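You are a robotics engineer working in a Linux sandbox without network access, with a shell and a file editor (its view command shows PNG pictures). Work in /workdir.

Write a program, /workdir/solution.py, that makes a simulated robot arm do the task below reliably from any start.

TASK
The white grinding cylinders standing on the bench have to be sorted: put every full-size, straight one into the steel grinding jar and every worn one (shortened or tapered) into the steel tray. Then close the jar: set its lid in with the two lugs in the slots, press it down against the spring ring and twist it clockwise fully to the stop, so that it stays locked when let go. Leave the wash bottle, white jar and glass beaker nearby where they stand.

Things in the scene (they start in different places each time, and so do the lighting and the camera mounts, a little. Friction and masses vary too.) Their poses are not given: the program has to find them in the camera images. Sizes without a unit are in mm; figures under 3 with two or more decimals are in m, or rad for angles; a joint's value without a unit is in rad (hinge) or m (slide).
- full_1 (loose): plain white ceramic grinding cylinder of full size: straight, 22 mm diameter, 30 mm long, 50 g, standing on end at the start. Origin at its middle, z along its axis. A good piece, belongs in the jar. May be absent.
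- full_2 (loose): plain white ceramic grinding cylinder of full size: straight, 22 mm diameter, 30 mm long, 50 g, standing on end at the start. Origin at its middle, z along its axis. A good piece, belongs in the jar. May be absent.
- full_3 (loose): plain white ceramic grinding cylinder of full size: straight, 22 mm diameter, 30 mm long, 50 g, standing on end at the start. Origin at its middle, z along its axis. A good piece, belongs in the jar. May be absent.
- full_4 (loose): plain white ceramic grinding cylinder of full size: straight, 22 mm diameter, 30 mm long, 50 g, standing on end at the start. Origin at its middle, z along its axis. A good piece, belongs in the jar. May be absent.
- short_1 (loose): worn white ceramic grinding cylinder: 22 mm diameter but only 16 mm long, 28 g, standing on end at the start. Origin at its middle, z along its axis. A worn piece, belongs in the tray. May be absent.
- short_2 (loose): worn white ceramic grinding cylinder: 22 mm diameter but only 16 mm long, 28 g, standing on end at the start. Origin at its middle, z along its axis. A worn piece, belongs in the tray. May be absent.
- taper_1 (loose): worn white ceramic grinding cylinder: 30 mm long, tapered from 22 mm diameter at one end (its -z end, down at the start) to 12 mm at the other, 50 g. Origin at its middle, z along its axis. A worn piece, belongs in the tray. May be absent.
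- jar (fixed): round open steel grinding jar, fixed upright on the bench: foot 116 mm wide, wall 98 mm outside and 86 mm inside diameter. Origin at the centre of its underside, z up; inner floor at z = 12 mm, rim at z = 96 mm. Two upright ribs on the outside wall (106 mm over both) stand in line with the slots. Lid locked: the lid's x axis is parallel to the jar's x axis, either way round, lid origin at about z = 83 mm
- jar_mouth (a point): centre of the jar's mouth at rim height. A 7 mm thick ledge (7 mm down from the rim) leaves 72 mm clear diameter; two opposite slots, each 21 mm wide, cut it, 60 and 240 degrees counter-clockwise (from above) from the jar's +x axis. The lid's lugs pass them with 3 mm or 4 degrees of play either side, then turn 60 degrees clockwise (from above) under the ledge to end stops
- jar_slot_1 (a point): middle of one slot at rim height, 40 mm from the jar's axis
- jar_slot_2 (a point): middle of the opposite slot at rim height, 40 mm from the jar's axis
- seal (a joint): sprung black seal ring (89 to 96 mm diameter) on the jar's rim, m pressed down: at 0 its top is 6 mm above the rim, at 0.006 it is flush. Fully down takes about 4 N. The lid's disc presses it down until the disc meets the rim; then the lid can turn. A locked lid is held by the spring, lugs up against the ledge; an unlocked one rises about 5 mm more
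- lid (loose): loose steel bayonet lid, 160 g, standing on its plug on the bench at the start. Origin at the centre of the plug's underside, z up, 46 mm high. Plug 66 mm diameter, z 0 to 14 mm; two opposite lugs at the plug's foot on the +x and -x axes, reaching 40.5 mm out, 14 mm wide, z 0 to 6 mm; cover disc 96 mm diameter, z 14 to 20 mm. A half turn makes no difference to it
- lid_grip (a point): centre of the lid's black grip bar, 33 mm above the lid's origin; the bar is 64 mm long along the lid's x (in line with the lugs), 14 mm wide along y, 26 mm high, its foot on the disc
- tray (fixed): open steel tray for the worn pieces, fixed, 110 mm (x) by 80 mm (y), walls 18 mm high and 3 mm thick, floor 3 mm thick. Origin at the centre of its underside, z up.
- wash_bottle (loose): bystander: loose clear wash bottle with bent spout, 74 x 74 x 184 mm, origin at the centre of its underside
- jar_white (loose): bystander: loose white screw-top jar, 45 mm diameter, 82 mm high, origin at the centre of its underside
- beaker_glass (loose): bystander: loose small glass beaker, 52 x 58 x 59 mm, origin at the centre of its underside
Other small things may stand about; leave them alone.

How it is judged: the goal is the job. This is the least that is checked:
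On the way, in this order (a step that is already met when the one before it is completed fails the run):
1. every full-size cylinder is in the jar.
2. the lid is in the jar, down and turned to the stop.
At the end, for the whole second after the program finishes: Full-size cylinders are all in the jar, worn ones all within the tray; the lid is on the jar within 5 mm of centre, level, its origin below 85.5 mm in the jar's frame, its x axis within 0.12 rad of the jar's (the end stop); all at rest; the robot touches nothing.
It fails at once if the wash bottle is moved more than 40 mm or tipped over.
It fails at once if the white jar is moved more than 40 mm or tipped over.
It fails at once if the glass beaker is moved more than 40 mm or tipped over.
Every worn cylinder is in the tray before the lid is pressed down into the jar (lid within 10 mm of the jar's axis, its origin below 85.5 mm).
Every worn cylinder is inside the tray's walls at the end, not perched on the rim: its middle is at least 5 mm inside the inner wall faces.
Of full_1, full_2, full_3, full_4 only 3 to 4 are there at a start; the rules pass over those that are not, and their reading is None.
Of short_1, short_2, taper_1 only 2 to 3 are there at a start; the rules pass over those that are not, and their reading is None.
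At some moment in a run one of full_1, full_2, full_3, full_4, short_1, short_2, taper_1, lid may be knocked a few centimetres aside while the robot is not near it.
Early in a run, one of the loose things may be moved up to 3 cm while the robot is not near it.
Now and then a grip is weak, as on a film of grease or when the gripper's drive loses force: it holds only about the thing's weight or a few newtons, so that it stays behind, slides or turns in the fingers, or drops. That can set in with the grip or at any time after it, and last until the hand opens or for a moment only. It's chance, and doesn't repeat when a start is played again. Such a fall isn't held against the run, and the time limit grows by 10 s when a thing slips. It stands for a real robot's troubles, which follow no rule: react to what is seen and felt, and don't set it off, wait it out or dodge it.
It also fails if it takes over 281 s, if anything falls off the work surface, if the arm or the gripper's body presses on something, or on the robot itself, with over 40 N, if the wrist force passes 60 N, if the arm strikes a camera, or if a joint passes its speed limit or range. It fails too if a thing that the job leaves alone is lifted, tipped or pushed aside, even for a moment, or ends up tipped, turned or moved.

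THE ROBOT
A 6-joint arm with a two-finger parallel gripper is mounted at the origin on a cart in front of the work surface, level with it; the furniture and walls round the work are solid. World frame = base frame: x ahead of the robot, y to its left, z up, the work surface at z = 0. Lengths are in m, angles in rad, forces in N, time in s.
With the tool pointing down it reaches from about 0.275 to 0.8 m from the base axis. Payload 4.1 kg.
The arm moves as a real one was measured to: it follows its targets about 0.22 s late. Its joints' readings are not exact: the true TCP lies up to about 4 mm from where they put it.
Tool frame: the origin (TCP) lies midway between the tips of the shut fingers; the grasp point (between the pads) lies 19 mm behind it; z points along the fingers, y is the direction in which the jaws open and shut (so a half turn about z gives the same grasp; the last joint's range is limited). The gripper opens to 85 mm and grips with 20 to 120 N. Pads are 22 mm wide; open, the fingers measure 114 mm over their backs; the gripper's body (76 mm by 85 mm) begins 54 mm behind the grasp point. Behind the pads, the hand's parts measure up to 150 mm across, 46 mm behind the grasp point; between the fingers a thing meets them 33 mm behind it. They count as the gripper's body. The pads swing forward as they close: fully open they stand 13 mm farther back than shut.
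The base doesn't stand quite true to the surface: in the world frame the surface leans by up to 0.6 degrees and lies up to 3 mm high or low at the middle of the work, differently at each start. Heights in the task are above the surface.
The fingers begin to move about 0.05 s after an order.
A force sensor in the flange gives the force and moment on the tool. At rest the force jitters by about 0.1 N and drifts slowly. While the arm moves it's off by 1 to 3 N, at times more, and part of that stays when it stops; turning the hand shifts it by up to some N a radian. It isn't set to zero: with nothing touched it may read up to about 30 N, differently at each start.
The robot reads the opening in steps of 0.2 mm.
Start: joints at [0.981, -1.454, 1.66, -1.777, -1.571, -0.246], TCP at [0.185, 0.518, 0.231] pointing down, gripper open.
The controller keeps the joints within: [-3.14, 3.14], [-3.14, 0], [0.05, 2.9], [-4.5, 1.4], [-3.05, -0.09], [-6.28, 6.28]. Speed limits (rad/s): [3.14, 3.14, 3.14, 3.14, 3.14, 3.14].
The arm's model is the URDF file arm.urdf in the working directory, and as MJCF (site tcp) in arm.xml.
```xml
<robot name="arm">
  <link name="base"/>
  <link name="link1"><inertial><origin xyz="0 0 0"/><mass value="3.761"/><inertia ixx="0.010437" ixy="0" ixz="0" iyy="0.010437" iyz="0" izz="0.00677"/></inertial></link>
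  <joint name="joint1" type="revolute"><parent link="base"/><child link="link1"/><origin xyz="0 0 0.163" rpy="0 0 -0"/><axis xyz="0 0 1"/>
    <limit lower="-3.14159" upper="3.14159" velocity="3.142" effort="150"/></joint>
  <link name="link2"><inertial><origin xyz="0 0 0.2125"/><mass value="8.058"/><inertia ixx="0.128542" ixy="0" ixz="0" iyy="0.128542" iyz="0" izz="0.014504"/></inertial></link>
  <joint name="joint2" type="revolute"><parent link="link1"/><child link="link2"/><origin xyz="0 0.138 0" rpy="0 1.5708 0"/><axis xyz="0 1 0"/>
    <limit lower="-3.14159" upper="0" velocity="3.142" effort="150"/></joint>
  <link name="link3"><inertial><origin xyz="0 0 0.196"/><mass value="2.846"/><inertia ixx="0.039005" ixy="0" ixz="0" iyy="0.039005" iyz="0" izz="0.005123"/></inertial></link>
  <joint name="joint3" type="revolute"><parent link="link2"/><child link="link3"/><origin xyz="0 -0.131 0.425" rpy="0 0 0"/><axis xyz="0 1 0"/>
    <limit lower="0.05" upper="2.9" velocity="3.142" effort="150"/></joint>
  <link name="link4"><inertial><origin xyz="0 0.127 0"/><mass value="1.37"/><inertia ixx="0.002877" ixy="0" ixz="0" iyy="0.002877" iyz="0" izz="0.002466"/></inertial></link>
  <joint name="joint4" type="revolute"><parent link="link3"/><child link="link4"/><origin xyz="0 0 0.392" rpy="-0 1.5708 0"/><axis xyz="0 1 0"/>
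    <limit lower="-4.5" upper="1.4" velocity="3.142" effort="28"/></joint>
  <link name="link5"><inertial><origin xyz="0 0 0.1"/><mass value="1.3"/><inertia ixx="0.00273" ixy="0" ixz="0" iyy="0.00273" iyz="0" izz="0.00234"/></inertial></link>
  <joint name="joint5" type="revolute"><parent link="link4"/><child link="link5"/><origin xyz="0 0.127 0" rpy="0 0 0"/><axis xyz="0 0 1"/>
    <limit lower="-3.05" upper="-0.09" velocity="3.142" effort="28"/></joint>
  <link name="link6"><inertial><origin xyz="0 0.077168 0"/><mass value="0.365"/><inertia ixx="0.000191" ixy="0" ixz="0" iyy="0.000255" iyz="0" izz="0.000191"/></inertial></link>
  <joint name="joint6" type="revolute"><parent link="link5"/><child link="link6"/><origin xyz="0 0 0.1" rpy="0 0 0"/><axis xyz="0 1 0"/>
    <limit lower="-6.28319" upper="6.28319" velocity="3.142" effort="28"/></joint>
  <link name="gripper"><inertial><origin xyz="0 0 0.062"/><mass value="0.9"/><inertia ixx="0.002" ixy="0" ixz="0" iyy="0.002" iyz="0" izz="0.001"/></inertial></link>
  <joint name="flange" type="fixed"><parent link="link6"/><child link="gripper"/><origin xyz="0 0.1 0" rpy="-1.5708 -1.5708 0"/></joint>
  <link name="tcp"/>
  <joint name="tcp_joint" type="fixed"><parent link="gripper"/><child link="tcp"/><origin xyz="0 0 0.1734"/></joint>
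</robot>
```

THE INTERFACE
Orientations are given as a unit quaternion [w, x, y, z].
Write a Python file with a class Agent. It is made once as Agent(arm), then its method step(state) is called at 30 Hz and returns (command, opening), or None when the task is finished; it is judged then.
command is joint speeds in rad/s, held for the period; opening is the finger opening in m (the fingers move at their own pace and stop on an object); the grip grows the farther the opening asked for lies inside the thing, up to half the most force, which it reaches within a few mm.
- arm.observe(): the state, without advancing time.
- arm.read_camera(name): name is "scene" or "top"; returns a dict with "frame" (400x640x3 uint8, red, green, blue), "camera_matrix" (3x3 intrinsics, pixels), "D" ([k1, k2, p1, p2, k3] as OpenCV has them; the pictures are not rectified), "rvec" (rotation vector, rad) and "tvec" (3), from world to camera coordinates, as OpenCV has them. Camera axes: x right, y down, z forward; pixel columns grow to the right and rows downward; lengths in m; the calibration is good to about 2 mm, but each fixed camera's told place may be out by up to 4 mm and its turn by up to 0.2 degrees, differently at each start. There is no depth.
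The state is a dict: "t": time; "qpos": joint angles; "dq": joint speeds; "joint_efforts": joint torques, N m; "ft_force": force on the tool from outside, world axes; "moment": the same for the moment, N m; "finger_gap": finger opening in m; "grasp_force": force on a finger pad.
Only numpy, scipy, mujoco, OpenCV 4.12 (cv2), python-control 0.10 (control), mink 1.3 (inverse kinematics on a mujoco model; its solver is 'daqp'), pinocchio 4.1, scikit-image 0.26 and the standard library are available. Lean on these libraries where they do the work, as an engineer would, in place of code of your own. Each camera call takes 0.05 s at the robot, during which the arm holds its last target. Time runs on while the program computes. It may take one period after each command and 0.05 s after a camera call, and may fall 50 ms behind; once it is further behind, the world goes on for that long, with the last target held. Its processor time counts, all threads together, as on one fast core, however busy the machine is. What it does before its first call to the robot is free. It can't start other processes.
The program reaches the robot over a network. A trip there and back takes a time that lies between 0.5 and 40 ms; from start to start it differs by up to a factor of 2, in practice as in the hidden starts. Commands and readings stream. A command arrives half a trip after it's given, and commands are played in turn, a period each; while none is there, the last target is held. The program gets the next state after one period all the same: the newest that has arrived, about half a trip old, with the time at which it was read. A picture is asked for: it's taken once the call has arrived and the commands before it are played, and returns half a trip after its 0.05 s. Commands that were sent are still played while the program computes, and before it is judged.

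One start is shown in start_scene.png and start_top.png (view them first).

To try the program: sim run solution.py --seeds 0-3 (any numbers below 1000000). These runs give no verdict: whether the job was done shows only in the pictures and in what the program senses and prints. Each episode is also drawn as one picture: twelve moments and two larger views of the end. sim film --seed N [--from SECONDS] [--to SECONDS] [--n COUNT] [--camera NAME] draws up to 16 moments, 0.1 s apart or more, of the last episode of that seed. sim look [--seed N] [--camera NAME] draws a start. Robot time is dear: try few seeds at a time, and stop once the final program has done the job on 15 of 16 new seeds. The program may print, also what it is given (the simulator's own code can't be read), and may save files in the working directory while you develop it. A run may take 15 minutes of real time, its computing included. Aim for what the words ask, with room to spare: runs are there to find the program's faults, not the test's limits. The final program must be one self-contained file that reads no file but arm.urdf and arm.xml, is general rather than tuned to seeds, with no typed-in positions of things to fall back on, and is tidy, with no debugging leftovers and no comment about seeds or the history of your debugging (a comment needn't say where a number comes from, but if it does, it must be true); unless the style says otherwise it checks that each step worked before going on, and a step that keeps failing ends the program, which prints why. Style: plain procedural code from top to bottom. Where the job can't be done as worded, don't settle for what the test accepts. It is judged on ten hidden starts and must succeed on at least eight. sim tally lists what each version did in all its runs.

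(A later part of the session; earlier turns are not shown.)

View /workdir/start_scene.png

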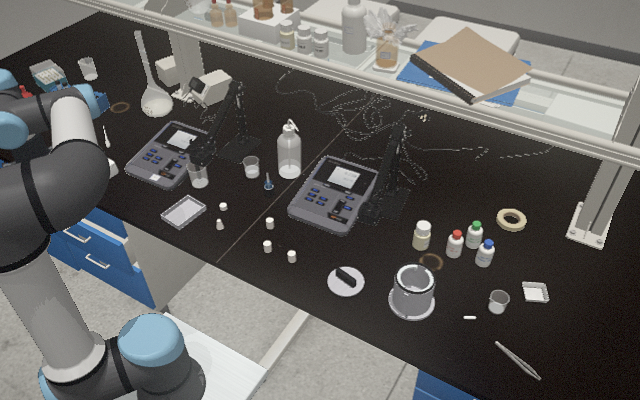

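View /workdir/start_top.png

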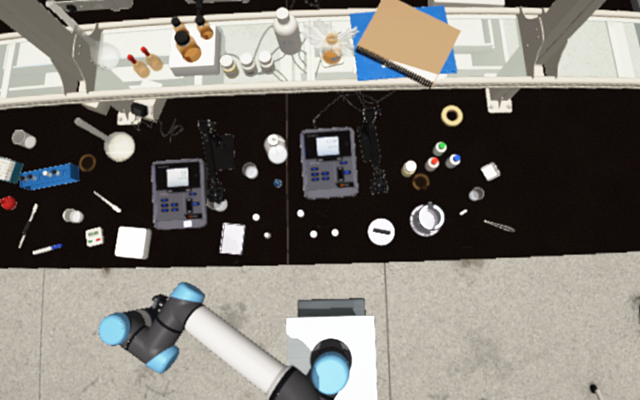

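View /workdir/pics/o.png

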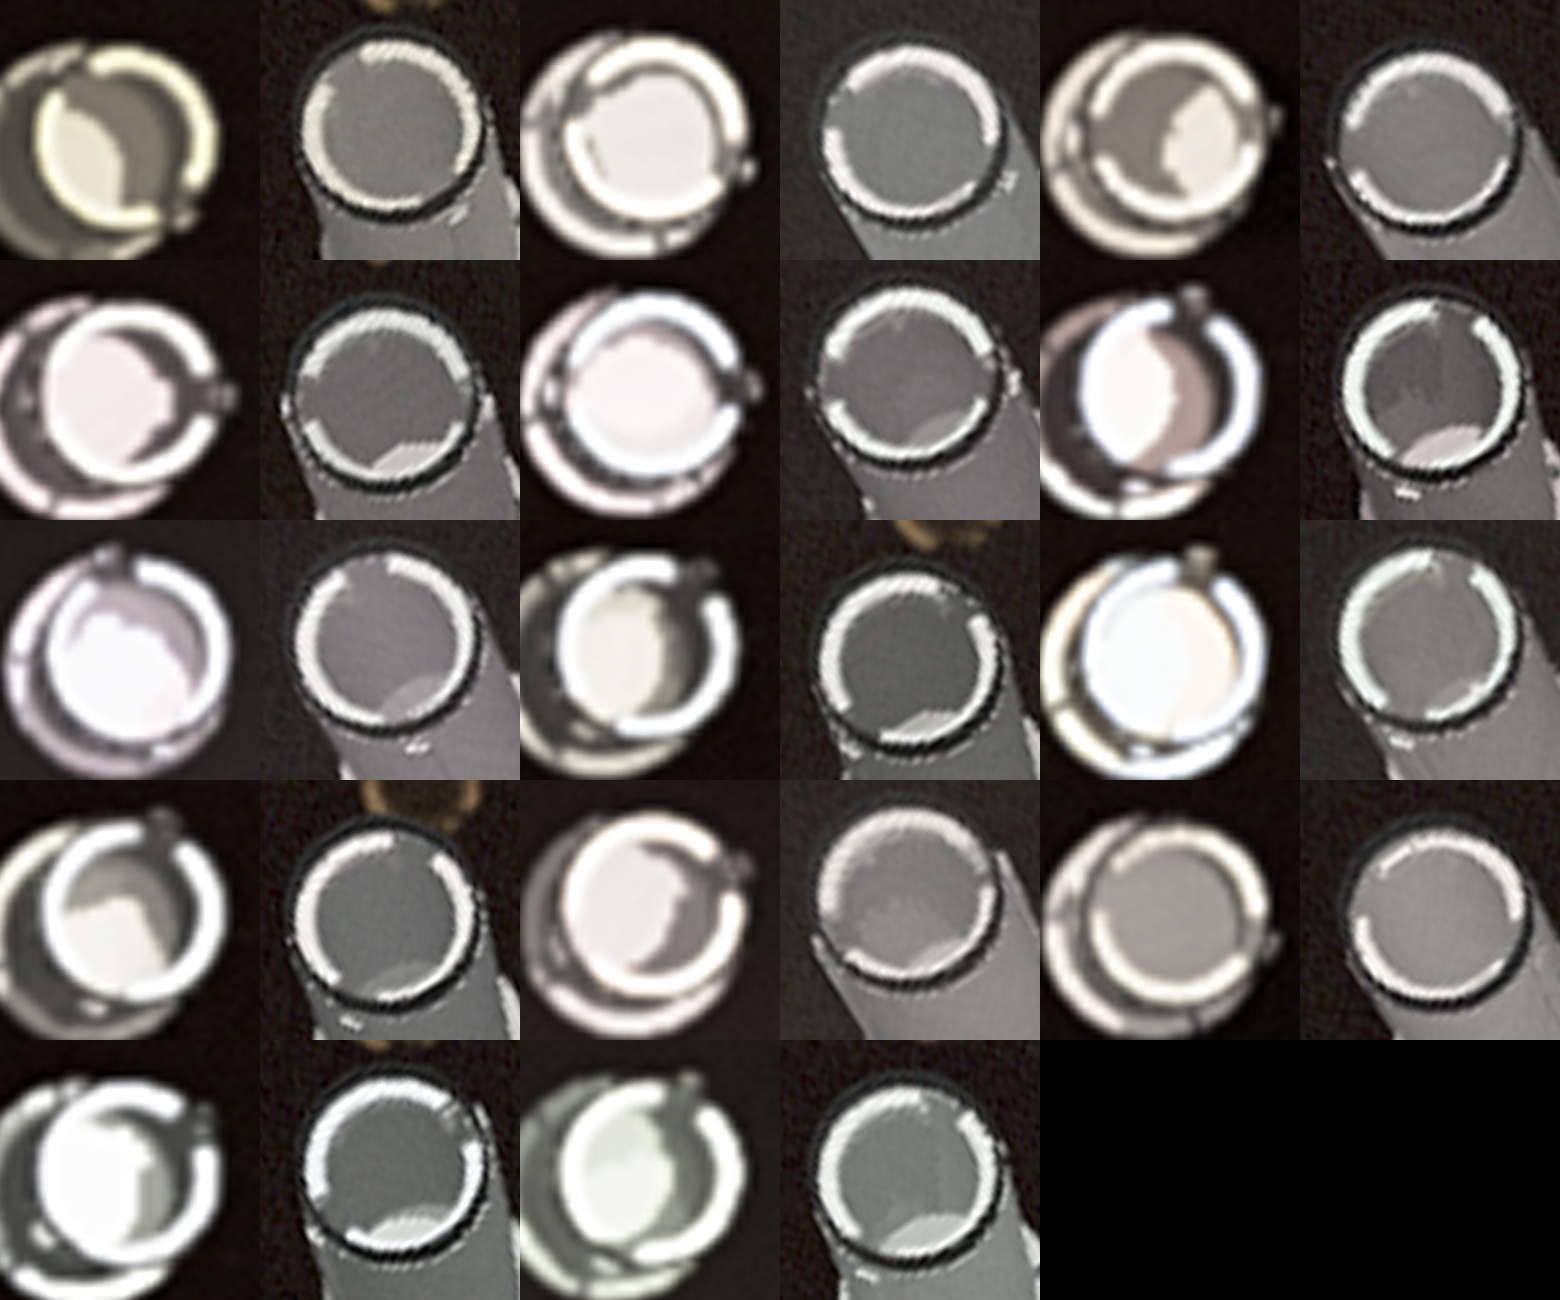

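```bash
cd /workdir; cat > p_head.py <<'E'
"""Sort the grinding cylinders into jar and tray, then lock the jar's bayonet lid.

The cameras find and classify things. They are too coarse for the bayonet, so the bench and the
jar's mouth are located by touch and the lid is centred in the hand by the jaws themselves.
Every routine that moves the arm is a generator that yields one command per control period.
"""
from pathlib import Path
from types import SimpleNamespace as Record

import cv2
import mujoco
import numpy as np
from scipy.optimize import least_squares
from scipy.spatial.transform import Rotation
from scipy.special import expit

cv2.setNumThreads(1)

# Dimensions of the things, m.
PIECE_RADIUS = 0.011
PIECES = {"full": (0.030, 0.011), "short": (0.016, 0.011), "taper": (0.030, 0.006)}  # length, top radius
RIM_Z, SEAL_Z, MOUTH_RADIUS, FOOT_RADIUS = 0.096, 0.102, 0.036, 0.058
DISC_RADIUS, DISC_BOTTOM, DISC_TOP = 0.048, 0.014, 0.020
BAR_LENGTH, BAR_WIDTH, BAR_TOP = 0.064, 0.014, 0.046
TRAY_LENGTH, TRAY_WIDTH, TRAY_HEIGHT, TRAY_FLOOR = 0.110, 0.080, 0.018, 0.003
LOCK_TURN = np.radians(60)

# Plan view of the space ahead of the robot that the arm can reach.
REACH = (0.275, 0.80)
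CELL = 0.002
GRID = np.stack(np.meshgrid(np.arange(0.2, 0.85, CELL), np.arange(-0.75, 0.75, CELL), indexing="ij"), -1)
REACHABLE = (np.linalg.norm(GRID, axis=-1) > REACH[0]) & (np.linalg.norm(GRID, axis=-1) < REACH[1])


class Failure(Exception):
    """A step failed for good; the message says why."""


def heading(angle):
    return np.array([np.cos(angle), np.sin(angle)])


def wrap_half_turn(angle):
    return (angle + np.pi / 2) % np.pi - np.pi / 2

E
cat > p_vis.py <<'E'

# ---------------------------------------------------------------- camera geometry

def take_picture(arm, name, frames=1):
    shots = [arm.read_camera(name) for _ in range(frames)]
    shot = shots[0]
    rotation = cv2.Rodrigues(np.asarray(shot["rvec"], float))[0]
    grey = np.mean([s["frame"].min(axis=2) for s in shots], axis=0).astype(np.float32)
    return Record(grey=grey, K=np.asarray(shot["camera_matrix"]), D=np.asarray(shot["D"]),
                  rvec=np.asarray(shot["rvec"]), tvec=np.asarray(shot["tvec"]),
                  rotation=rotation, eye=-rotation.T @ shot["tvec"])


def project(cam, points):
    return cv2.projectPoints(np.reshape(points, (-1, 3)), cam.rvec, cam.tvec, cam.K, cam.D)[0][:, 0]


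def back_project(cam, pixels, z):
    """Where the rays through the pixels meet the level plane at height z."""
    rays = cv2.undistortPoints(np.reshape(pixels, (-1, 1, 2)).astype(float), cam.K, cam.D)[:, 0]
    rays = np.c_[rays, np.ones(len(rays))] @ cam.rotation
    return cam.eye[:2] + rays[:, :2] * ((z - cam.eye[2]) / rays[:, 2:])


def plan_view(cam, z):
    """The picture resampled on GRID, true to scale for things at height z."""
    turn = cam.rotation @ np.array([[0, CELL, GRID[0, 0, 0]], [CELL, 0, GRID[0, 0, 1]], [0, 0, z]])
    turn[:, 2] += cam.tvec
    maps = cv2.initUndistortRectifyMap(cam.K, cam.D, np.linalg.inv(turn), np.eye(3), GRID.shape[1::-1], cv2.CV_32F)
    return cv2.remap(cam.grey, *maps, cv2.INTER_LINEAR)


def pixels_around(cam, points, margin):
    """Pixel coordinates and grey levels within a margin of the points' outline."""
    mask = np.zeros(cam.grey.shape, np.uint8)
    hull = cv2.convexHull(np.round(project(cam, points)).astype(np.int32))
    cv2.fillConvexPoly(mask, hull, 1)
    cv2.polylines(mask, [hull], True, 1, 2 * margin)
    rows, cols = np.nonzero(mask)
    return np.c_[cols, rows].astype(float), cam.grey[rows, cols]


def outside(cam, points, pixels):
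    """How many pixels each pixel lies outside the outline of a convex body (negative inside)."""
    hull = cv2.convexHull(project(cam, points).astype(np.float32))[:, 0].astype(float)
    edges = np.roll(hull, -1, axis=0) - hull
    normals = edges[:, ::-1] * [1, -1] / (np.linalg.norm(edges, axis=1, keepdims=True) + 1e-9)
    return (pixels @ normals.T - np.sum(hull * normals, axis=1)).max(axis=1)


def cover(cam, points, pixels):
    return expit(-outside(cam, points, pixels) / 0.33)


def shading_error(layers, grey):
    """What is left of the picture when each layer is given its best brightness, and those levels."""
    basis = np.stack(layers, axis=1)
    levels = np.linalg.solve(basis.T @ basis + 1e-4 * np.eye(len(layers)), basis.T @ grey)
    return basis @ levels - grey, levels


def refine(error, start, scale):
    fit = least_squares(lambda step: error(start + (step - 1) * scale), np.ones(len(start)),
                        diff_step=0.03, xtol=0.005, ftol=0.002, max_nfev=15)
    return start + (fit.x - 1) * scale


# ---------------------------------------------------------------- shapes, as sets of outline points

def ring(radius, z, count=20):
    angles = np.arange(count) * 2 * np.pi / count
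    return np.c_[radius * np.cos(angles), radius * np.sin(angles), np.full(count, z)]


def box(length, width, bottom, top):
    return np.array([[x * length / 2, y * width / 2, z] for x in (-1, 1) for y in (-1, 1) for z in (bottom, top)])


def placed(points, xy, yaw=0.0, z=0.0):
    c, s = np.cos(yaw), np.sin(yaw)
    return points @ np.array([[c, s, 0], [-s, c, 0], [0, 0, 1]]) + [xy[0], xy[1], z]


def piece_ends(kind, posture):
    """The two end faces of a piece that stands, lies along x, or stands on its head."""
    length, top_radius = PIECES[kind]
    ends = np.array([ring(PIECE_RADIUS, -length / 2), ring(top_radius, length / 2)])
    pitch = {"standing": 0, "inverted": np.pi, "lying": np.pi / 2 + np.arctan2(PIECE_RADIUS - top_radius, length)}
    ends = ends @ Rotation.from_euler("y", pitch[posture]).as_matrix().T
    ends[..., 2] -= ends[..., 2].min()
    return ends


JAR_SHAPE = np.vstack([ring(FOOT_RADIUS, 0), ring(FOOT_RADIUS, 0.012), ring(0.053, SEAL_Z)])
DISC_SHAPE = np.vstack([ring(DISC_RADIUS, DISC_BOTTOM, 40), ring(DISC_RADIUS, DISC_TOP, 40)])
BAR_SHAPE = box(BAR_LENGTH, BAR_WIDTH, DISC_TOP, BAR_TOP)
TRAY_SHAPE = box(TRAY_LENGTH, TRAY_WIDTH, 0, TRAY_HEIGHT)


# ---------------------------------------------------------------- finding things

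def bright_map(top, z):
    """Plan view mask of what stands out from the dark bench, thin lines left out."""
    plan = plan_view(top, z)
    bench = np.percentile(plan[REACHABLE], 20)
    mask = (plan > bench + 0.3 * (230 - bench)).astype(np.uint8)
    return cv2.morphologyEx(mask, cv2.MORPH_OPEN, cv2.getStructuringElement(cv2.MORPH_ELLIPSE, (5, 5)))


def blobs(mask):
    """The cell positions of each connected patch within reach."""
    count, labels, _, centres = cv2.connectedComponentsWithStats(mask)
    return [GRID[labels == i] for i in range(1, count) if REACHABLE[int(centres[i][1]), int(centres[i][0])]]


def template_cells(radius):
    steps = np.arange(-round(radius / CELL), round(radius / CELL) + 1) * CELL
    return np.stack(np.meshgrid(steps, steps, indexing="ij"), -1)


def best_match(plan, template, mask, allowed):
    score = cv2.matchTemplate(plan, template.astype(np.float32), cv2.TM_CCOEFF_NORMED, mask=mask.astype(np.float32))
    score = np.pad(np.nan_to_num(score, posinf=0, neginf=0), len(template) // 2) * allowed
    cell = np.unravel_index(score.argmax(), score.shape)
    return GRID[cell], score[cell]


def find_jar(scene, top):
    """The jar's mouth and the direction of its slots, from the bright ledge inside the black seal."""
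    radii = np.linalg.norm(template_cells(0.05), axis=-1)
    ledge = np.where(radii < MOUTH_RADIUS, 0.5, np.where(radii < 0.044, 1.0, 0.0))
    xy, score = best_match(plan_view(scene, RIM_Z), ledge, radii < 0.049, REACHABLE)
    if score < 0.55:
        raise Failure("the jar is not in sight")

    def fit_mouth(cam, xy, slots):
        pixels, grey = pixels_around(cam, placed(ring(0.05, SEAL_Z), xy), 2)
        at_rim, at_seal = back_project(cam, pixels, RIM_Z), back_project(cam, pixels, SEAL_Z)
        keep = (np.linalg.norm(at_rim - xy, axis=1) > 0.030) & (np.linalg.norm(at_seal - xy, axis=1) < 0.0475)
        at_rim, at_seal, grey = at_rim[keep], at_seal[keep], grey[keep]

        def error(pose):
            offset = at_rim - pose[:2]
            radius = np.linalg.norm(offset, axis=1)
            clear = expit((0.0445 - np.maximum(radius, np.linalg.norm(at_seal - pose[:2], axis=1))) / 0.0008)
            slot = expit((0.0105 - abs(offset @ heading(pose[2] + np.pi / 2))) / 0.0008)
            lit = clear * expit((radius - MOUTH_RADIUS) / 0.0008) * (1 - slot * expit((0.043 - radius) / 0.0008))
            return shading_error([np.ones(len(grey)), clear, lit, *(clear * offset.T / 0.04), *(lit * offset.T / 0.04)], grey)[0]

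        slot = min(slots, key=lambda angle: np.sum(error(np.r_[xy, angle]) ** 2))
        return refine(error, np.r_[xy, slot], np.array([0.002, 0.002, 0.05]))

    pose = fit_mouth(scene, xy, np.arange(0, np.pi, 0.1))
    pose = fit_mouth(scene, pose[:2], [pose[2]])
    from_top = pose[:2]
    for _ in range(3):
        from_top = fit_mouth(top, from_top, [pose[2]])[:2]
    return Record(xy=from_top, scene_xy=pose[:2], slot=pose[2])


def find_tray(top):
    for cells in blobs(bright_map(top, TRAY_HEIGHT)):
        centre, size, angle = cv2.minAreaRect(cells.astype(np.float32))
        if np.allclose(sorted(size), [TRAY_WIDTH, TRAY_LENGTH], atol=0.008) and len(cells) * CELL ** 2 > 0.85 * np.prod(size):
            return Record(xy=np.array(centre), yaw=wrap_half_turn(np.radians(angle + 90 * (size[0] < size[1]))))
    raise Failure("the tray is not in sight")


def fit_lid(cam, xy, yaw, z):
    """Refined x, y and yaw of a level lid at height z, and the share of the picture left unexplained."""
    pose = np.r_[xy, yaw]
    for _ in range(2):
        pixels, grey = pixels_around(cam, placed(DISC_SHAPE, pose[:2], z=z), 2)

        def error(pose):
            disc, bar = (cover(cam, placed(shape, pose[:2], pose[2], z), pixels) for shape in (DISC_SHAPE, BAR_SHAPE))
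            return shading_error([np.ones(len(grey)), disc * (1 - bar), bar], grey)[0]

        pose = refine(error, pose, np.array([0.003, 0.003, 0.1]))
    return pose, np.std(error(pose)) / np.std(grey)


def find_lid_on_bench(scene, top, jar):
    cells = template_cells(0.056)
    radii = np.linalg.norm(cells, axis=-1)
    allowed = REACHABLE & (np.linalg.norm(GRID - jar.xy, axis=-1) > 0.085)
    xy, _ = best_match(plan_view(top, DISC_TOP), radii < DISC_RADIUS, (radii > 0.038) & (radii < 0.056), allowed)
    plan = plan_view(top, (DISC_TOP + BAR_TOP) / 2)
    inner = np.linalg.norm(GRID - xy, axis=-1) < 0.04
    dark = GRID[inner & (plan < 0.6 * np.median(plan[inner]))]
    if len(dark) < 50:
        return None
    axis = np.linalg.eigh(np.cov(dark.T))[1][:, 1]
    pose, misfit = fit_lid(top, xy, np.arctan2(axis[1], axis[0]), 0.0)
    scene_pose, scene_misfit = fit_lid(scene, pose[:2] + jar.scene_xy - jar.xy, pose[2], 0.0)
    return Record(xy=pose[:2], scene_xy=scene_pose[:2], yaw=(pose[2] + scene_pose[2]) / 2, z=0.0, misfit=(misfit, scene_misfit), dy=pose[2]-scene_pose[2])


def piece_error(cam, ends, xy, yaw, pixels, grey):
    """Picture error of a piece with its own shade for the sides and for the end that faces the camera."""
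    ends = placed(ends, xy, yaw)
    near = ends[np.argmin(np.linalg.norm(ends.mean(axis=1) - cam.eye, axis=1))]
    body, face = cover(cam, ends, pixels), cover(cam, near, pixels)
    error, (bench, side, end) = shading_error([1 - body, body - face, face], grey)
    # Ceramic is never as dark as the bench, so dark pixels cannot pass as shaded parts of the piece.
    dimmest = bench + 0.3 * (grey.max() - bench)
    return error + max(dimmest - side, 0) * (body - face) + max(dimmest - end, 0) * face


def piece_window(cam, xy, others):
    pixels, grey = pixels_around(cam, placed(np.vstack([ring(0.021, 0), ring(0.018, 0.03)]), xy), 1)
    keep = np.ones(len(grey), bool)
    for shape in others:
        keep &= outside(cam, shape, pixels) > 1
    return pixels[keep], grey[keep]


def identify_piece(scene, top, xy, scene_shift, others):
    """Fit each kind of piece in each posture to both pictures and return the best."""
    top_window = piece_window(top, xy, others)
    scene_window = piece_window(scene, xy + scene_shift, [shape + np.r_[scene_shift, 0] for shape in others])
    if min(len(top_window[1]), len(scene_window[1])) < 40:
        return None
    spread = np.std(np.r_[top_window[1], scene_window[1]])

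    def fit(kind, posture):
        ends = piece_ends(kind, posture)

        def error(pose):
            return np.r_[piece_error(top, ends, pose[:2], pose[4], *top_window),
                         piece_error(scene, ends, pose[2:4], pose[4], *scene_window),
                         (pose[2:4] - pose[:2] - scene_shift) / 0.0002]

        yaws = np.arange(0, 2 * np.pi if kind == "taper" else np.pi, np.pi / 8) if posture == "lying" else [0.0]
        start = min((np.r_[xy, xy + scene_shift, yaw] for yaw in yaws), key=lambda pose: np.sum(error(pose) ** 2))
        pose = refine(error, start, np.array([0.003] * 4 + [0.3 * (posture == "lying")]))
        return Record(kind=kind, posture=posture, xy=pose[:2], scene_xy=pose[2:4], yaw=pose[4],
                      misfit=np.sqrt(np.mean(error(pose) ** 2)) / spread)

    fits = [fit(kind, "standing") for kind in PIECES]
    if min(f.misfit for f in fits) > SURE_FIT:
        fits += [fit(kind, "lying") for kind in PIECES] + [fit("taper", "inverted")]
    best = min(fits, key=lambda f: f.misfit)
    best.all = [(f.kind, f.posture, round(f.misfit, 2)) for f in fits]
    return best

SURE_FIT = 0.0

def footprint(top, shape, z, margin):
    """Plan view mask, at height z, of what the shape hides from the top camera."""
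    outline = (back_project(top, project(top, shape), z) - GRID[0, 0]) / CELL
    hull = cv2.convexHull(np.round(outline[:, ::-1]).astype(np.int32))
    mask = cv2.fillConvexPoly(np.zeros(GRID.shape[:2], np.uint8), hull, 1)
    return cv2.polylines(mask, [hull], True, 1, max(1, round(2 * margin / CELL))) > 0


def find_pieces(scene, top, fixtures, scene_shift):
    """All cylinders on the open bench; fixtures are the outlines of jar, lid and tray."""
    mask = bright_map(top, 0.02)
    for shape in fixtures:
        mask[footprint(top, shape, 0.02, 0.003)] = 0
    mask = cv2.morphologyEx(mask, cv2.MORPH_OPEN, cv2.getStructuringElement(cv2.MORPH_ELLIPSE, (5, 5)))
    spots = []
    for cells in blobs(mask):
        width, length = sorted(cv2.minAreaRect(cells.astype(np.float32))[1])
        if width < 0.013 or width > 0.042 or length > 0.068:
            continue
        if length < 0.040:
            spots.append(cells.mean(axis=0))
        else:  # possibly two that touch
            along = (cells - cells.mean(axis=0)) @ np.linalg.eigh(np.cov(cells.T))[1][:, 1]
            spots += [cells[along < 0].mean(axis=0), cells[along >= 0].mean(axis=0)]
    pieces = []
    for xy in spots:
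        others = [placed(piece_ends("full", "standing"), other) for other in spots
                  if 0 < np.linalg.norm(other - xy) < 0.08]
        pieces.append(identify_piece(scene, top, xy, scene_shift, others + fixtures))
    return [piece for piece in pieces if piece]
E
cat > tv.py <<'E'
import pickle,glob,time,sys
exec(open('p_head.py').read()+open('p_vis.py').read())
np.set_printoptions(precision=1,suppress=True)
class A:
    def __init__(s,p): s.p=p; s.i=0
    def read_camera(s,n): s.i+=1; return s.p[s.i%len(s.p)][n]
for f in sorted(glob.glob('d/g*.pkl')):
    a=A(pickle.load(open(f,'rb'))['pics'])
    t=time.process_time()
    sc,tp=take_picture(a,'scene',2),take_picture(a,'top')
    jar=find_jar(sc,tp); tray=find_tray(tp); lid=find_lid_on_bench(sc,tp,jar)
    t1=time.process_time()
    print(f,'jar',jar.xy*1e3,(jar.scene_xy-jar.xy)*1e3,np.degrees(jar.slot).round(1),'tray',tray.xy*1e3,round(tray.yaw,2),'lid',lid.xy*1e3,(lid.scene_xy-lid.xy)*1e3,np.round(np.array(lid.misfit)*100),round(np.degrees(lid.dy),1))
    ps=find_pieces(sc,tp,[placed(JAR_SHAPE,jar.xy),placed(DISC_SHAPE,lid.xy),placed(TRAY_SHAPE,tray.xy,tray.yaw)],lid.scene_xy-lid.xy)
    for p in ps: print('   ',p.kind,p.posture,p.xy*1e3,(p.scene_xy-p.xy)*1e3,[float(x[2]) for x in p.all])
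    print('   t',round(t1-t,2),round(time.process_time()-t1,2))
E
OMP_NUM_THREADS=1 python3 tv.py
```

```text
d/g00_0.pkl jar [ 470.3 -368.4] [ 5.  -4.6] 39.4 tray [409.1 372.2] -0.11 lid [ 435.6 -175.8] [ 6.  -3.5] [17. 27.] -1.9
    full standing [451.8  54.4] [ 4.5 -3.3] [0.16, 0.36, 0.41, 0.32, 0.4, 0.42, 0.32]
    taper standing [449.  145.5] [ 5.  -3.5] [0.42, 0.46, 0.23, 0.52, 0.48, 0.5, 0.41]
    full standing [459.6 -29.5] [ 4.3 -2.6] [0.15, 0.36, 0.41, 0.34, 0.4, 0.42, 0.32]
    full standing [457.6 231.6] [ 5.3 -3.3] [0.14, 0.38, 0.4, 0.33, 0.4, 0.42, 0.32]
    short lying [ 514.5 -505.3] [ 7.3 -3.7] [0.81, 0.73, 0.77, 0.78, 0.67, 0.67, 0.8]
    short standing [528.9 264.9] [ 4.6 -3.3] [0.3, 0.15, 0.33, 0.4, 0.21, 0.42, 0.41]
    short standing [537.9 105.6] [ 4.1 -3.5] [0.31, 0.16, 0.33, 0.48, 0.22, 0.46, 0.42]
    full standing [533.9 187.8] [ 4.8 -3.6] [0.14, 0.36, 0.4, 0.31, 0.38, 0.4, 0.3]
    full lying [565.6 394.6] [10.3 -0.8] [0.57, 0.63, 0.64, 0.51, 0.62, 0.58, 0.66]
    full standing [559.5 417.1] [ 5.5 -2.9] [0.6, 0.69, 0.68, 0.6, 0.7, 0.65, 0.67]
    full lying [ 581.7 -551.2] [-0.6 -8.2] [0.61, 0.6, 0.62, 0.6, 0.61, 0.63, 0.79]
    full lying [ 569.8 -550. ] [ 4.3 -7.9] [0.63, 0.61, 0.63, 0.51, 0.62, 0.53, 0.75]
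   t 0.3 3.94
Traceback (most recent call last):
  File "/workdir/tv.py", line 11, in <module>
    jar=find_jar(sc,tp); tray=find_tray(tp); lid=find_lid_on_bench(sc,tp,jar)
                              ~~~~~~~~~^^^^
  File "<string>", line 211, in find_tray
Failure: the tray is not in sight
```

```bash
cd /workdir; python3 - <<'E'
s=open('p_vis.py').read()
s=s.replace("""    return cv2.projectPoints(np.reshape(points, (-1, 3)), cam.rvec, cam.tvec, cam.K, cam.D)[0][:, 0]
""","""    return cv2.projectPoints(np.reshape(points, (-1, 3)), cam.rvec, cam.tvec, cam.K, cam.D)[0][:, 0]
""")
s=s.replace("np.allclose(sorted(size), [TRAY_WIDTH, TRAY_LENGTH], atol=0.008)","np.allclose(np.sort(size) - 0.004, [TRAY_WIDTH, TRAY_LENGTH], atol=0.011)")
s=s.replace("SURE_FIT = 0.0","SURE_FIT = 0.0")
open('p_vis.py','w').write(s)
E
OMP_NUM_THREADS=1 python3 tv.py | awk '!/\[0\.[5-9].*0\.[5-9].*0\.[5-9].*0\.[5-9].*0\.[5-9].*0\.[5-9].*0\.[5-9]/'
```

```text
d/g00_0.pkl jar [ 470.3 -368.4] [ 5.  -4.6] 39.4 tray [409.1 372.2] -0.11 lid [ 435.6 -175.8] [ 6.  -3.5] [17. 27.] -1.9
    full standing [451.8  54.4] [ 4.5 -3.3] [0.16, 0.36, 0.41, 0.32, 0.4, 0.42, 0.32]
    taper standing [449.  145.5] [ 5.  -3.5] [0.42, 0.46, 0.23, 0.52, 0.48, 0.5, 0.41]
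    full standing [459.6 -29.5] [ 4.3 -2.6] [0.15, 0.36, 0.41, 0.34, 0.4, 0.42, 0.32]
    full standing [457.6 231.6] [ 5.3 -3.3] [0.14, 0.38, 0.4, 0.33, 0.4, 0.42, 0.32]
    short standing [528.9 264.9] [ 4.6 -3.3] [0.3, 0.15, 0.33, 0.4, 0.21, 0.42, 0.41]
    short standing [537.9 105.6] [ 4.1 -3.5] [0.31, 0.16, 0.33, 0.48, 0.22, 0.46, 0.42]
    full standing [533.9 187.8] [ 4.8 -3.6] [0.14, 0.36, 0.4, 0.31, 0.38, 0.4, 0.3]
   t 0.31 4.06
d/g01_0.pkl jar [ 444.8 -198.4] [-2.9  0.1] 68.7 tray [456.4 370.4] 0.21 lid [ 494.8 -362.7] [-3.7  0.6] [19. 26.] 2.2
    full standing [449.7 -24.9] [-3.1  1.7] [0.16, 0.32, 0.4, 0.36, 0.39, 0.45, 0.31]
    full standing [451.5 145.2] [-1.4  2.4] [0.19, 0.34, 0.42, 0.36, 0.39, 0.45, 0.33]
    full standing [460.   52.1] [-2.7  1.8] [0.16, 0.32, 0.41, 0.35, 0.39, 0.43, 0.31]
    short standing [537.6 104.9] [-2.3  1.9] [0.3, 0.15, 0.33, 0.4, 0.26, 0.43, 0.4]
    taper standing [539.2 182.8] [-1.5  1.9] [0.37, 0.43, 0.16, 0.5, 0.45, 0.48, 0.38]
    full lying [571.8 392.3] [6.7 6.2] [0.56, 0.62, 0.64, 0.48, 0.61, 0.58, 0.66]
    full lying [566.5 413.5] [1.4 5.4] [0.5, 0.61, 0.61, 0.47, 0.62, 0.53, 0.59]
   t 0.31 2.77
d/g02_1067.pkl jar [ 432.  -197.2] [-6.2  2.6] 95.0 tray [442.2 363.4] -0.04 lid [ 487.3 -366.1] [-6.4  3.8] [19. 28.] -0.7
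    full standing [463.3 -29.9] [-6.7  3.5] [0.16, 0.35, 0.43, 0.33, 0.4, 0.42, 0.33]
    full standing [463.6  55.3] [-6.2  3.2] [0.16, 0.35, 0.42, 0.33, 0.39, 0.41, 0.31]
    taper standing [459.6 151.2] [-5.4  2.9] [0.43, 0.46, 0.23, 0.54, 0.47, 0.51, 0.43]
    short standing [467.9 227.5] [-4.5  3.9] [0.33, 0.15, 0.35, 0.4, 0.22, 0.42, 0.42]
    full standing [527.4  96.3] [-6.1  3.9] [0.16, 0.35, 0.42, 0.34, 0.38, 0.43, 0.32]
    short standing [541.8 185.6] [-4.8  4.1] [0.34, 0.19, 0.36, 0.4, 0.22, 0.43, 0.42]
    full standing [537.2 270.6] [-4.8  4.3] [0.17, 0.35, 0.41, 0.33, 0.37, 0.43, 0.31]
    full lying [572.9 391.6] [2.9 8.6] [0.5, 0.58, 0.58, 0.47, 0.57, 0.53, 0.61]
   t 0.31 3.33
d/g03_1080.pkl jar [ 462.8 -376.8] [-2.4  1.4] 89.5 tray [413.9 351.9] -0.04 lid [ 422.7 -202.5] [-1.1  2. ] [20. 24.] 1.8
    full standing [457.  -29.2] [-2.8  1.2] [0.2, 0.33, 0.44, 0.34, 0.4, 0.44, 0.33]
    short standing [456.3 221. ] [-2.3 -0.1] [0.34, 0.17, 0.37, 0.42, 0.25, 0.47, 0.42]
    taper standing [457.9  55.5] [-2.   0.7] [0.39, 0.4, 0.15, 0.54, 0.43, 0.5, 0.37]
    full standing [464.9 133.5] [-2.8 -0.7] [0.2, 0.34, 0.46, 0.36, 0.4, 0.44, 0.35]
    short standing [535.  261.6] [-2.   0.1] [0.32, 0.15, 0.35, 0.39, 0.23, 0.44, 0.39]
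    full standing [539.4 171.4] [-3.   0.2] [0.18, 0.32, 0.43, 0.35, 0.37, 0.43, 0.31]
    full lying [566.5 386. ] [4.2 2.9] [0.59, 0.63, 0.65, 0.49, 0.62, 0.57, 0.67]
   t 0.31 2.89
d/g04_1093.pkl jar [ 448.6 -190.7] [4.6 1.6] 91.5 tray [431.6 373.1] -0.05 lid [ 478.7 -375.1] [6.7 2.1] [22. 25.] 1.6
    short standing [451.8 227.2] [0.6 1.5] [0.33, 0.16, 0.35, 0.43, 0.32, 0.44, 0.41]
    full standing [457.7 -19. ] [2.1 2.1] [0.19, 0.32, 0.45, 0.36, 0.39, 0.44, 0.3]
    full standing [460.7  50.3] [1.6 1.7] [0.18, 0.31, 0.43, 0.37, 0.38, 0.44, 0.3]
    short standing [460.8 145.2] [1.  1.6] [0.38, 0.22, 0.4, 0.5, 0.35, 0.49, 0.46]
    full standing [529.1 177.3] [0.6 1.6] [0.18, 0.32, 0.44, 0.38, 0.37, 0.44, 0.31]
    full standing [531.4 261.3] [-0.3  1.8] [0.17, 0.31, 0.46, 0.37, 0.35, 0.44, 0.29]
    full lying [565.  389.2] [5. 5.] [0.55, 0.59, 0.58, 0.46, 0.58, 0.5, 0.61]
   t 0.26 3.58
d/g05_1106.pkl jar [ 460.3 -373.3] [ 0.2 -2.7] 162.5 tray [454. 364.] 0.0 lid [ 446.6 -183.9] [ 2.6 -0.4] [24. 21.] -0.7
    full standing [450.9 148.4] [ 0.2 -0. ] [0.2, 0.34, 0.46, 0.37, 0.38, 0.45, 0.32]
    short standing [454.8  58.9] [0.3 0.2] [0.35, 0.17, 0.36, 0.41, 0.26, 0.46, 0.44]
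    full standing [464.4 -22. ] [ 0.2 -0. ] [0.17, 0.32, 0.44, 0.35, 0.38, 0.42, 0.3]
    full standing [463.1 220.9] [ 0.4 -0. ] [0.17, 0.33, 0.45, 0.34, 0.37, 0.42, 0.31]
    full standing [521.  104.5] [-0.4  0.2] [0.15, 0.31, 0.45, 0.33, 0.37, 0.42, 0.3]
    short standing [526.7 253.8] [0.4 0.9] [0.34, 0.16, 0.38, 0.4, 0.24, 0.42, 0.41]
    taper standing [529.3 174.5] [0.5 0.9] [0.44, 0.5, 0.25, 0.54, 0.53, 0.51, 0.44]
    full lying [568.1 389. ] [6.6 4.4] [0.5, 0.56, 0.56, 0.44, 0.55, 0.5, 0.59]
    full lying [ 568.  -556.5] [ 2.4 -4.6] [0.49, 0.52, 0.55, 0.4, 0.53, 0.5, 0.58]
   t 0.25 4.61
d/g06_1119.pkl jar [ 441.3 -198.4] [4.  5.3] 14.7 tray [416.4 345.3] -0.29 lid [ 502.1 -372.3] [4.1 5.7] [21. 25.] 1.1
    full standing [451.7  61.3] [3.8 5.7] [0.13, 0.32, 0.42, 0.34, 0.37, 0.41, 0.29]
    full standing [449.8 134. ] [3.6 5. ] [0.2, 0.36, 0.45, 0.37, 0.39, 0.43, 0.33]
    full standing [458.  217.7] [4.2 5.7] [0.15, 0.35, 0.43, 0.33, 0.38, 0.42, 0.32]
    short standing [467.3 -25.1] [3.4 5.8] [0.36, 0.15, 0.34, 0.41, 0.26, 0.47, 0.26]
    short standing [531.7 101.5] [3.1 5.3] [0.33, 0.15, 0.35, 0.4, 0.23, 0.45, 0.43]
    taper standing [528.  268.9] [3.9 5.2] [0.4, 0.47, 0.16, 0.49, 0.48, 0.46, 0.4]
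    full standing [540.9 179.4] [2.9 5.4] [0.14, 0.33, 0.41, 0.33, 0.37, 0.41, 0.29]
   t 0.31 3.58
d/g07_1132.pkl jar [ 474.1 -361.7] [-7.5 -2.8] 141.4 tray [433.  355.4] -0.12 lid [ 444.4 -181.7] [-5.1 -0.9] [19. 28.] -0.1
    short standing [458.1 226.7] [-3.  -0.7] [0.35, 0.16, 0.39, 0.43, 0.26, 0.46, 0.41]
    taper standing [464.3  58.5] [-4.6 -0.4] [0.42, 0.45, 0.15, 0.57, 0.48, 0.52, 0.4]
    full standing [523.3 269.5] [-3.2 -1.1] [0.19, 0.29, 0.42, 0.37, 0.33, 0.45, 0.29]
    full standing [527.7 186.4] [-4.2 -1.2] [0.15, 0.28, 0.43, 0.36, 0.35, 0.43, 0.28]
    full standing [534.2 101.4] [-5.  -0.8] [0.17, 0.29, 0.44, 0.38, 0.35, 0.45, 0.29]
    full lying [570.5 391.8] [3.9 3.1] [0.52, 0.56, 0.59, 0.43, 0.55, 0.5, 0.62]
    full lying [564.3 414.4] [1.8 4.1] [0.49, 0.59, 0.6, 0.49, 0.61, 0.55, 0.57]
   t 0.28 2.27
d/g08_1145.pkl jar [ 430.8 -180.9] [6.8 1.6] 161.7 tray [430.7 351.7] -0.2 lid [ 493.7 -376.2] [8.4 1.4] [27. 26.] -2.3
    short standing [448.9 -24.2] [5.8 1.2] [0.34, 0.17, 0.34, 0.42, 0.32, 0.48, 0.28]
    short standing [448.2 138.1] [5.5 0.3] [0.34, 0.2, 0.37, 0.41, 0.34, 0.45, 0.44]
    full standing [448.9 223.9] [ 5.2 -0.1] [0.16, 0.32, 0.42, 0.35, 0.38, 0.42, 0.31]
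    full standing [457.2  57.1] [5.6 1.1] [0.16, 0.32, 0.42, 0.34, 0.38, 0.42, 0.31]
    full standing [529.5 102.5] [5.2 0.6] [0.16, 0.32, 0.42, 0.34, 0.37, 0.43, 0.3]
    taper standing [526.9 172.1] [5.4 1.1] [0.42, 0.46, 0.21, 0.53, 0.48, 0.5, 0.4]
    full lying [567.6 389.3] [10.2  2.9] [0.55, 0.59, 0.61, 0.48, 0.59, 0.53, 0.63]
   t 0.22 3.33
d/g09_1158.pkl jar [ 493.8 -360.1] [-3.9  2.7] 157.7 tray [435.8 360. ] -0.3 lid [ 455.7 -196.3] [-3.4  3.6] [20. 27.] -2.3
    short standing [465.7  53.2] [-5.7  3.4] [0.36, 0.17, 0.36, 0.41, 0.27, 0.48, 0.46]
    full standing [468.8 -19. ] [-6.2  4.1] [0.19, 0.35, 0.48, 0.36, 0.4, 0.47, 0.34]
    taper standing [467.6 151.9] [-5.5  4. ] [0.43, 0.48, 0.23, 0.54, 0.49, 0.52, 0.44]
    full standing [470.5 232.2] [-6.2  3.1] [0.16, 0.33, 0.45, 0.34, 0.37, 0.43, 0.31]
    short standing [528.6  99.5] [-6.   3.7] [0.35, 0.17, 0.38, 0.41, 0.25, 0.47, 0.45]
    full standing [543.  176.5] [-6.3  3.5] [0.19, 0.35, 0.45, 0.36, 0.37, 0.44, 0.32]
    full standing [546.5 255.2] [-6.3  3.3] [0.18, 0.34, 0.45, 0.34, 0.37, 0.43, 0.31]
    full lying [575.  390.6] [-1.3  6.4] [0.55, 0.61, 0.62, 0.48, 0.6, 0.54, 0.65]
   t 0.33 3.57
d/g10_1171.pkl jar [ 454.7 -197.4] [4.5 1.4] 115.4 tray [454.3 372.5] 0.04 lid [ 481.  -379.1] [4.1 0.6] [18. 25.] -1.6
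    short standing [453.1 224.1] [5.7 4.4] [0.29, 0.15, 0.32, 0.4, 0.22, 0.42, 0.4]
    short standing [461.7  50.6] [4.9 3.2] [0.32, 0.17, 0.33, 0.4, 0.26, 0.43, 0.31]
    full standing [461.7 -21.2] [4.7 3.3] [0.15, 0.37, 0.41, 0.31, 0.43, 0.42, 0.34]
    full standing [464.2 139.8] [4.8 2.9] [0.16, 0.37, 0.41, 0.3, 0.41, 0.4, 0.33]
    taper standing [535.3  95.6] [5.4 3.6] [0.36, 0.4, 0.14, 0.48, 0.48, 0.45, 0.36]
    full standing [534.  178.6] [5.5 3.7] [0.16, 0.38, 0.4, 0.29, 0.4, 0.4, 0.33]
    full lying [569.5 393.3] [12.6  6.9] [0.51, 0.59, 0.59, 0.46, 0.58, 0.54, 0.61]
    full lying [ 571.6 -555.5] [ 3.9 -3. ] [0.52, 0.57, 0.58, 0.49, 0.58, 0.52, 0.62]
   t 0.28 3.18
d/g11_1184.pkl jar [ 417.8 -192.8] [-1.8 -1.7] 73.1 tray [431.2 353.4] 0.1 lid [ 459.6 -361.8] [-0.3 -0.5] [21. 26.] 2.5
    full standing [443.8 141.2] [-3.6 -3.9] [0.18, 0.37, 0.42, 0.34, 0.4, 0.41, 0.33]
    full standing [445.4 -38. ] [-3.2 -1.8] [0.17, 0.36, 0.42, 0.33, 0.41, 0.4, 0.31]
    full standing [449.5  60.8] [-3.  -2.8] [0.15, 0.35, 0.41, 0.33, 0.39, 0.4, 0.3]
    full standing [451.1 219.1] [-3.5 -3.7] [0.14, 0.35, 0.39, 0.3, 0.38, 0.39, 0.3]
    taper standing [516.9  99.3] [-3.2 -3.2] [0.4, 0.45, 0.15, 0.51, 0.47, 0.47, 0.39]
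    short standing [518.3 267. ] [-3.8 -3.5] [0.32, 0.16, 0.34, 0.41, 0.21, 0.43, 0.42]
   t 0.21 2.19
d/g12_1197.pkl jar [ 472.7 -375.6] [ 3.1 -4.7] 126.0 tray [449.5 346. ] -0.24 lid [ 428.7 -178.3] [ 2.6 -3.9] [30. 21.] 2.4
    taper standing [451.4 -29.4] [ 0.4 -4.3] [0.41, 0.43, 0.14, 0.55, 0.46, 0.51, 0.41]
    full standing [465.7  53.6] [-1.2 -5.8] [0.18, 0.33, 0.46, 0.35, 0.37, 0.44, 0.32]
    full standing [466.  152.3] [-1.5 -6.9] [0.21, 0.34, 0.48, 0.36, 0.38, 0.45, 0.34]
    full standing [465.5 232. ] [-1.4 -7.1] [0.15, 0.32, 0.45, 0.35, 0.36, 0.43, 0.3]
    short standing [526.1 176.1] [-1.1 -6.3] [0.36, 0.2, 0.4, 0.42, 0.28, 0.46, 0.45]
    full standing [526.4 109.3] [-0.8 -5.8] [0.2, 0.33, 0.46, 0.36, 0.37, 0.44, 0.32]
    short standing [541.  256.4] [-1.5 -7.1] [0.34, 0.19, 0.4, 0.42, 0.33, 0.46, 0.41]
    full lying [569.7 392.2] [ 2.  -4.4] [0.54, 0.55, 0.58, 0.41, 0.54, 0.47, 0.6]
   t 0.25 3.39
d/g13_1210.pkl jar [ 465.5 -360.9] [-1.6 -0.1] 153.5 tray [457.3 353.3] -0.25 lid [ 452.4 -183.6] [0.  1.3] [22. 22.] -2.1
    full standing [451.1  62.4] [-1.8  0.8] [0.17, 0.37, 0.45, 0.31, 0.42, 0.43, 0.36]
    full standing [457.3 -23.5] [-1.9  1.5] [0.17, 0.37, 0.45, 0.33, 0.42, 0.43, 0.34]
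    full standing [464.4 151.2] [-1.9  0.7] [0.2, 0.38, 0.46, 0.33, 0.42, 0.44, 0.36]
    short standing [468.3 217.1] [-1.2  1. ] [0.33, 0.17, 0.38, 0.39, 0.25, 0.48, 0.45]
    short standing [526.1  95.7] [-2.1  0.5] [0.32, 0.17, 0.37, 0.39, 0.26, 0.46, 0.31]
    full standing [530.6 253.4] [-1.8  0.3] [0.16, 0.36, 0.42, 0.31, 0.38, 0.41, 0.32]
    taper standing [534.9 182.7] [-1.5  0.4] [0.36, 0.45, 0.17, 0.46, 0.48, 0.47, 0.39]
   t 0.27 2.72
```

```bash
cd /workdir; python3 - <<'E'
s=open('p_vis.py').read()
s=s.replace("SURE_FIT = 0.0\n","")
s=s.replace("width < 0.013 or width > 0.042 or length > 0.068","width < 0.015 or width > 0.036 or length > 0.068")
s=s.replace("return [piece for piece in pieces if piece]","return [piece for piece in pieces if piece and piece.misfit < WORST_FIT]")
open('p_vis.py','w').write(s)
s=open('p_head.py').read()
s=s.replace("\n\nclass Failure","\n# Share of a piece's picture that its model leaves unexplained.\nSURE_FIT, WORST_FIT = 0.26, 0.36\n\n\nclass Failure")
open('p_head.py','w').write(s)
E
cat > p_exp.py <<'E'
import pickle
DT=1/30
def tool_rotation(yaw):
    return Rotation.from_euler("z", yaw).as_matrix() @ np.diag([1.0, -1, -1])
def forward(bot,q):
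    bot.data.qpos[:]=q; mujoco.mj_kinematics(bot.model,bot.data); mujoco.mj_comPos(bot.model,bot.data)
    return bot.data.site_xpos[0].copy(), bot.data.site_xmat[0].reshape(3,3).copy()
def command(bot,pose):
    q=bot.q.copy(); J=np.zeros((6,6))
    for _ in range(2):
        p,R=forward(bot,q); mujoco.mj_jacSite(bot.model,bot.data,J[:3],J[3:],0)
        q+=np.linalg.solve(J,np.r_[pose[:3]-p,Rotation.from_matrix(tool_rotation(pose[3])@R.T).as_rotvec()])
    v=(q-bot.q)/DT; bot.q=q; bot.pose=np.array(pose,float)
    return v,bot.opening
def wait(bot,t):
    for _ in range(round(t/DT)): yield command(bot,bot.pose)
def move(bot,pose,T):
    a=bot.pose.copy(); n=round(T/DT)
    for i in range(1,n+1):
        s=i/n; s=s*s*s*(10-15*s+6*s*s)
        yield command(bot,a+(np.array(pose)-a)*s)
def touch(bot,d,v,maxd,thr=3):
    yield from wait(bot,0.6)
    f0=bot.state['ft_force'].copy(); d=np.array(d,float); a=bot.pose.copy()
    for i in range(int(maxd/v/DT)):
        if -(bot.state['ft_force']-f0)@d[:3]>thr: break
        yield command(bot,bot.pose+d*v*DT)
    print('touch',bot.state['t'],bot.pose,forward(bot,bot.state['qpos'])[0])
    yield from wait(bot,0.7)
    yield from move(bot,a,0.6)
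def job(bot):
    arm=bot.arm
    sc,tp=take_picture(arm,'scene',2),take_picture(arm,'top')
    jar=find_jar(sc,tp); tray=find_tray(tp); lid=find_lid_on_bench(sc,tp,jar)
    ps=find_pieces(sc,tp,[placed(JAR_SHAPE,jar.xy),placed(DISC_SHAPE,lid.xy),placed(TRAY_SHAPE,tray.xy,tray.yaw)],lid.scene_xy-lid.xy)
    print(bot.pose,jar,lid)
    bot.opening=0.0
    yaw=0 if abs(bot.pose[3])<1.57 else np.pi*np.sign(bot.pose[3])
    yield from move(bot,[0.39,0.1,0.125,yaw],2.5)
    yield from move(bot,[0.39,0.1,0.012,yaw],1.2)
    yield from touch(bot,[0,0,-1,0],0.004,0.022)
    yield from move(bot,[0.39,0.1,0.135,yaw],1.2)
    yield from move(bot,[*jar.xy,0.135,yaw],2.5)
    yield from move(bot,[*jar.xy,0.085,yaw],1.0)
    yield from touch(bot,[1,0,0,0],0.008,0.036)
    yield from touch(bot,[0,1,0,0],0.008,0.036)
    bot.pics.append({n:arm.read_camera(n) for n in ('scene','top')})
    yield from move(bot,[*jar.xy,0.135,yaw],1.0)
    p=[p for p in ps if p.kind=='taper'][0]
    bot.opening=0.046
    yield from move(bot,[*p.xy,0.125,yaw],2.5)
    yield from wait(bot,0.4)
    bot.pics.append({n:arm.read_camera(n) for n in ('scene','top')})
    yield from move(bot,[*p.xy,0.008,yaw],1.5)
    yield from wait(bot,0.4)
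    bot.opening=0.0
    yield from wait(bot,1.0)
    yield from move(bot,[*p.xy,0.06,yaw],1.0)
    yield from wait(bot,0.6)
    bot.pics.append({n:arm.read_camera(n) for n in ('scene','top')})
class Agent:
    def __init__(s,arm):
        m=mujoco.MjModel.from_xml_path('arm.xml')
        s.bot=Record(arm=arm,model=m,data=mujoco.MjData(m),opening=0.085,pics=[]); s.g=None; s.log=[]
    def step(s,st):
        b=s.bot; b.state=st
        if s.g is None:
            b.q=np.array(st['qpos']); p,R=forward(b,b.q); b.pose=np.r_[p,np.arctan2(R[1,0],R[0,0])]; s.g=job(b)
        c=next(s.g,None)
        s.log.append(np.r_[st['t'],b.pose,forward(b,st['qpos'])[0],st['ft_force'],st['moment'],st['finger_gap'],st['grasp_force'],b.opening])
        if c is None: pickle.dump((np.array(s.log),b.pics),open('/workdir/exp.pkl','wb'))
        return c
E
cat p_head.py p_vis.py p_exp.py > exp.py; time sim run exp.py --seeds 0
```

```text
seed 0: ran (32.82 s, 0.52 s of it while the program computed)
  peaks (forces smoothed over 0.04 s; joint_speed as a share of its limit): {'wrist_N': 41.78, 'joint_speed': 0.27}
  printed:
    [0.18537016 0.51778361 0.23128852 1.22703967] namespace(xy=array([ 0.44483684, -0.1984506 ]), scene_xy=array([ 0.44194949, -0.19830099]), slot=np.float64(1.1987139659509598)) namespace(xy=array([ 0.49481443, -0.36269272]), scene_xy=array([ 0.49113966, -0.3621104 ]), yaw=np.float64(1.411969100394572), z=0.0, misfit=(np.float64(0.1864877640490929), np.float64(0.26295132308501484)), dy=np.float64(0.03745726398355176))
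    touch 7.2583 [0.39       0.1        0.00293333 0.        ] [0.39007053 0.09999626 0.00383627]
    touch 16.7917 [ 0.46830351 -0.1984506   0.085       0.        ] [ 0.46651202 -0.19844478  0.08496698]
    touch 21.4583 [ 0.44483684 -0.17631726  0.085       0.        ] [ 0.44484186 -0.17827012  0.08505811]
seed 0 drawn, picture: /workdir/pics/film_15_0.png
1 run

real	1m0.609s
user	0m0.036s
sys	0m0.019s
```

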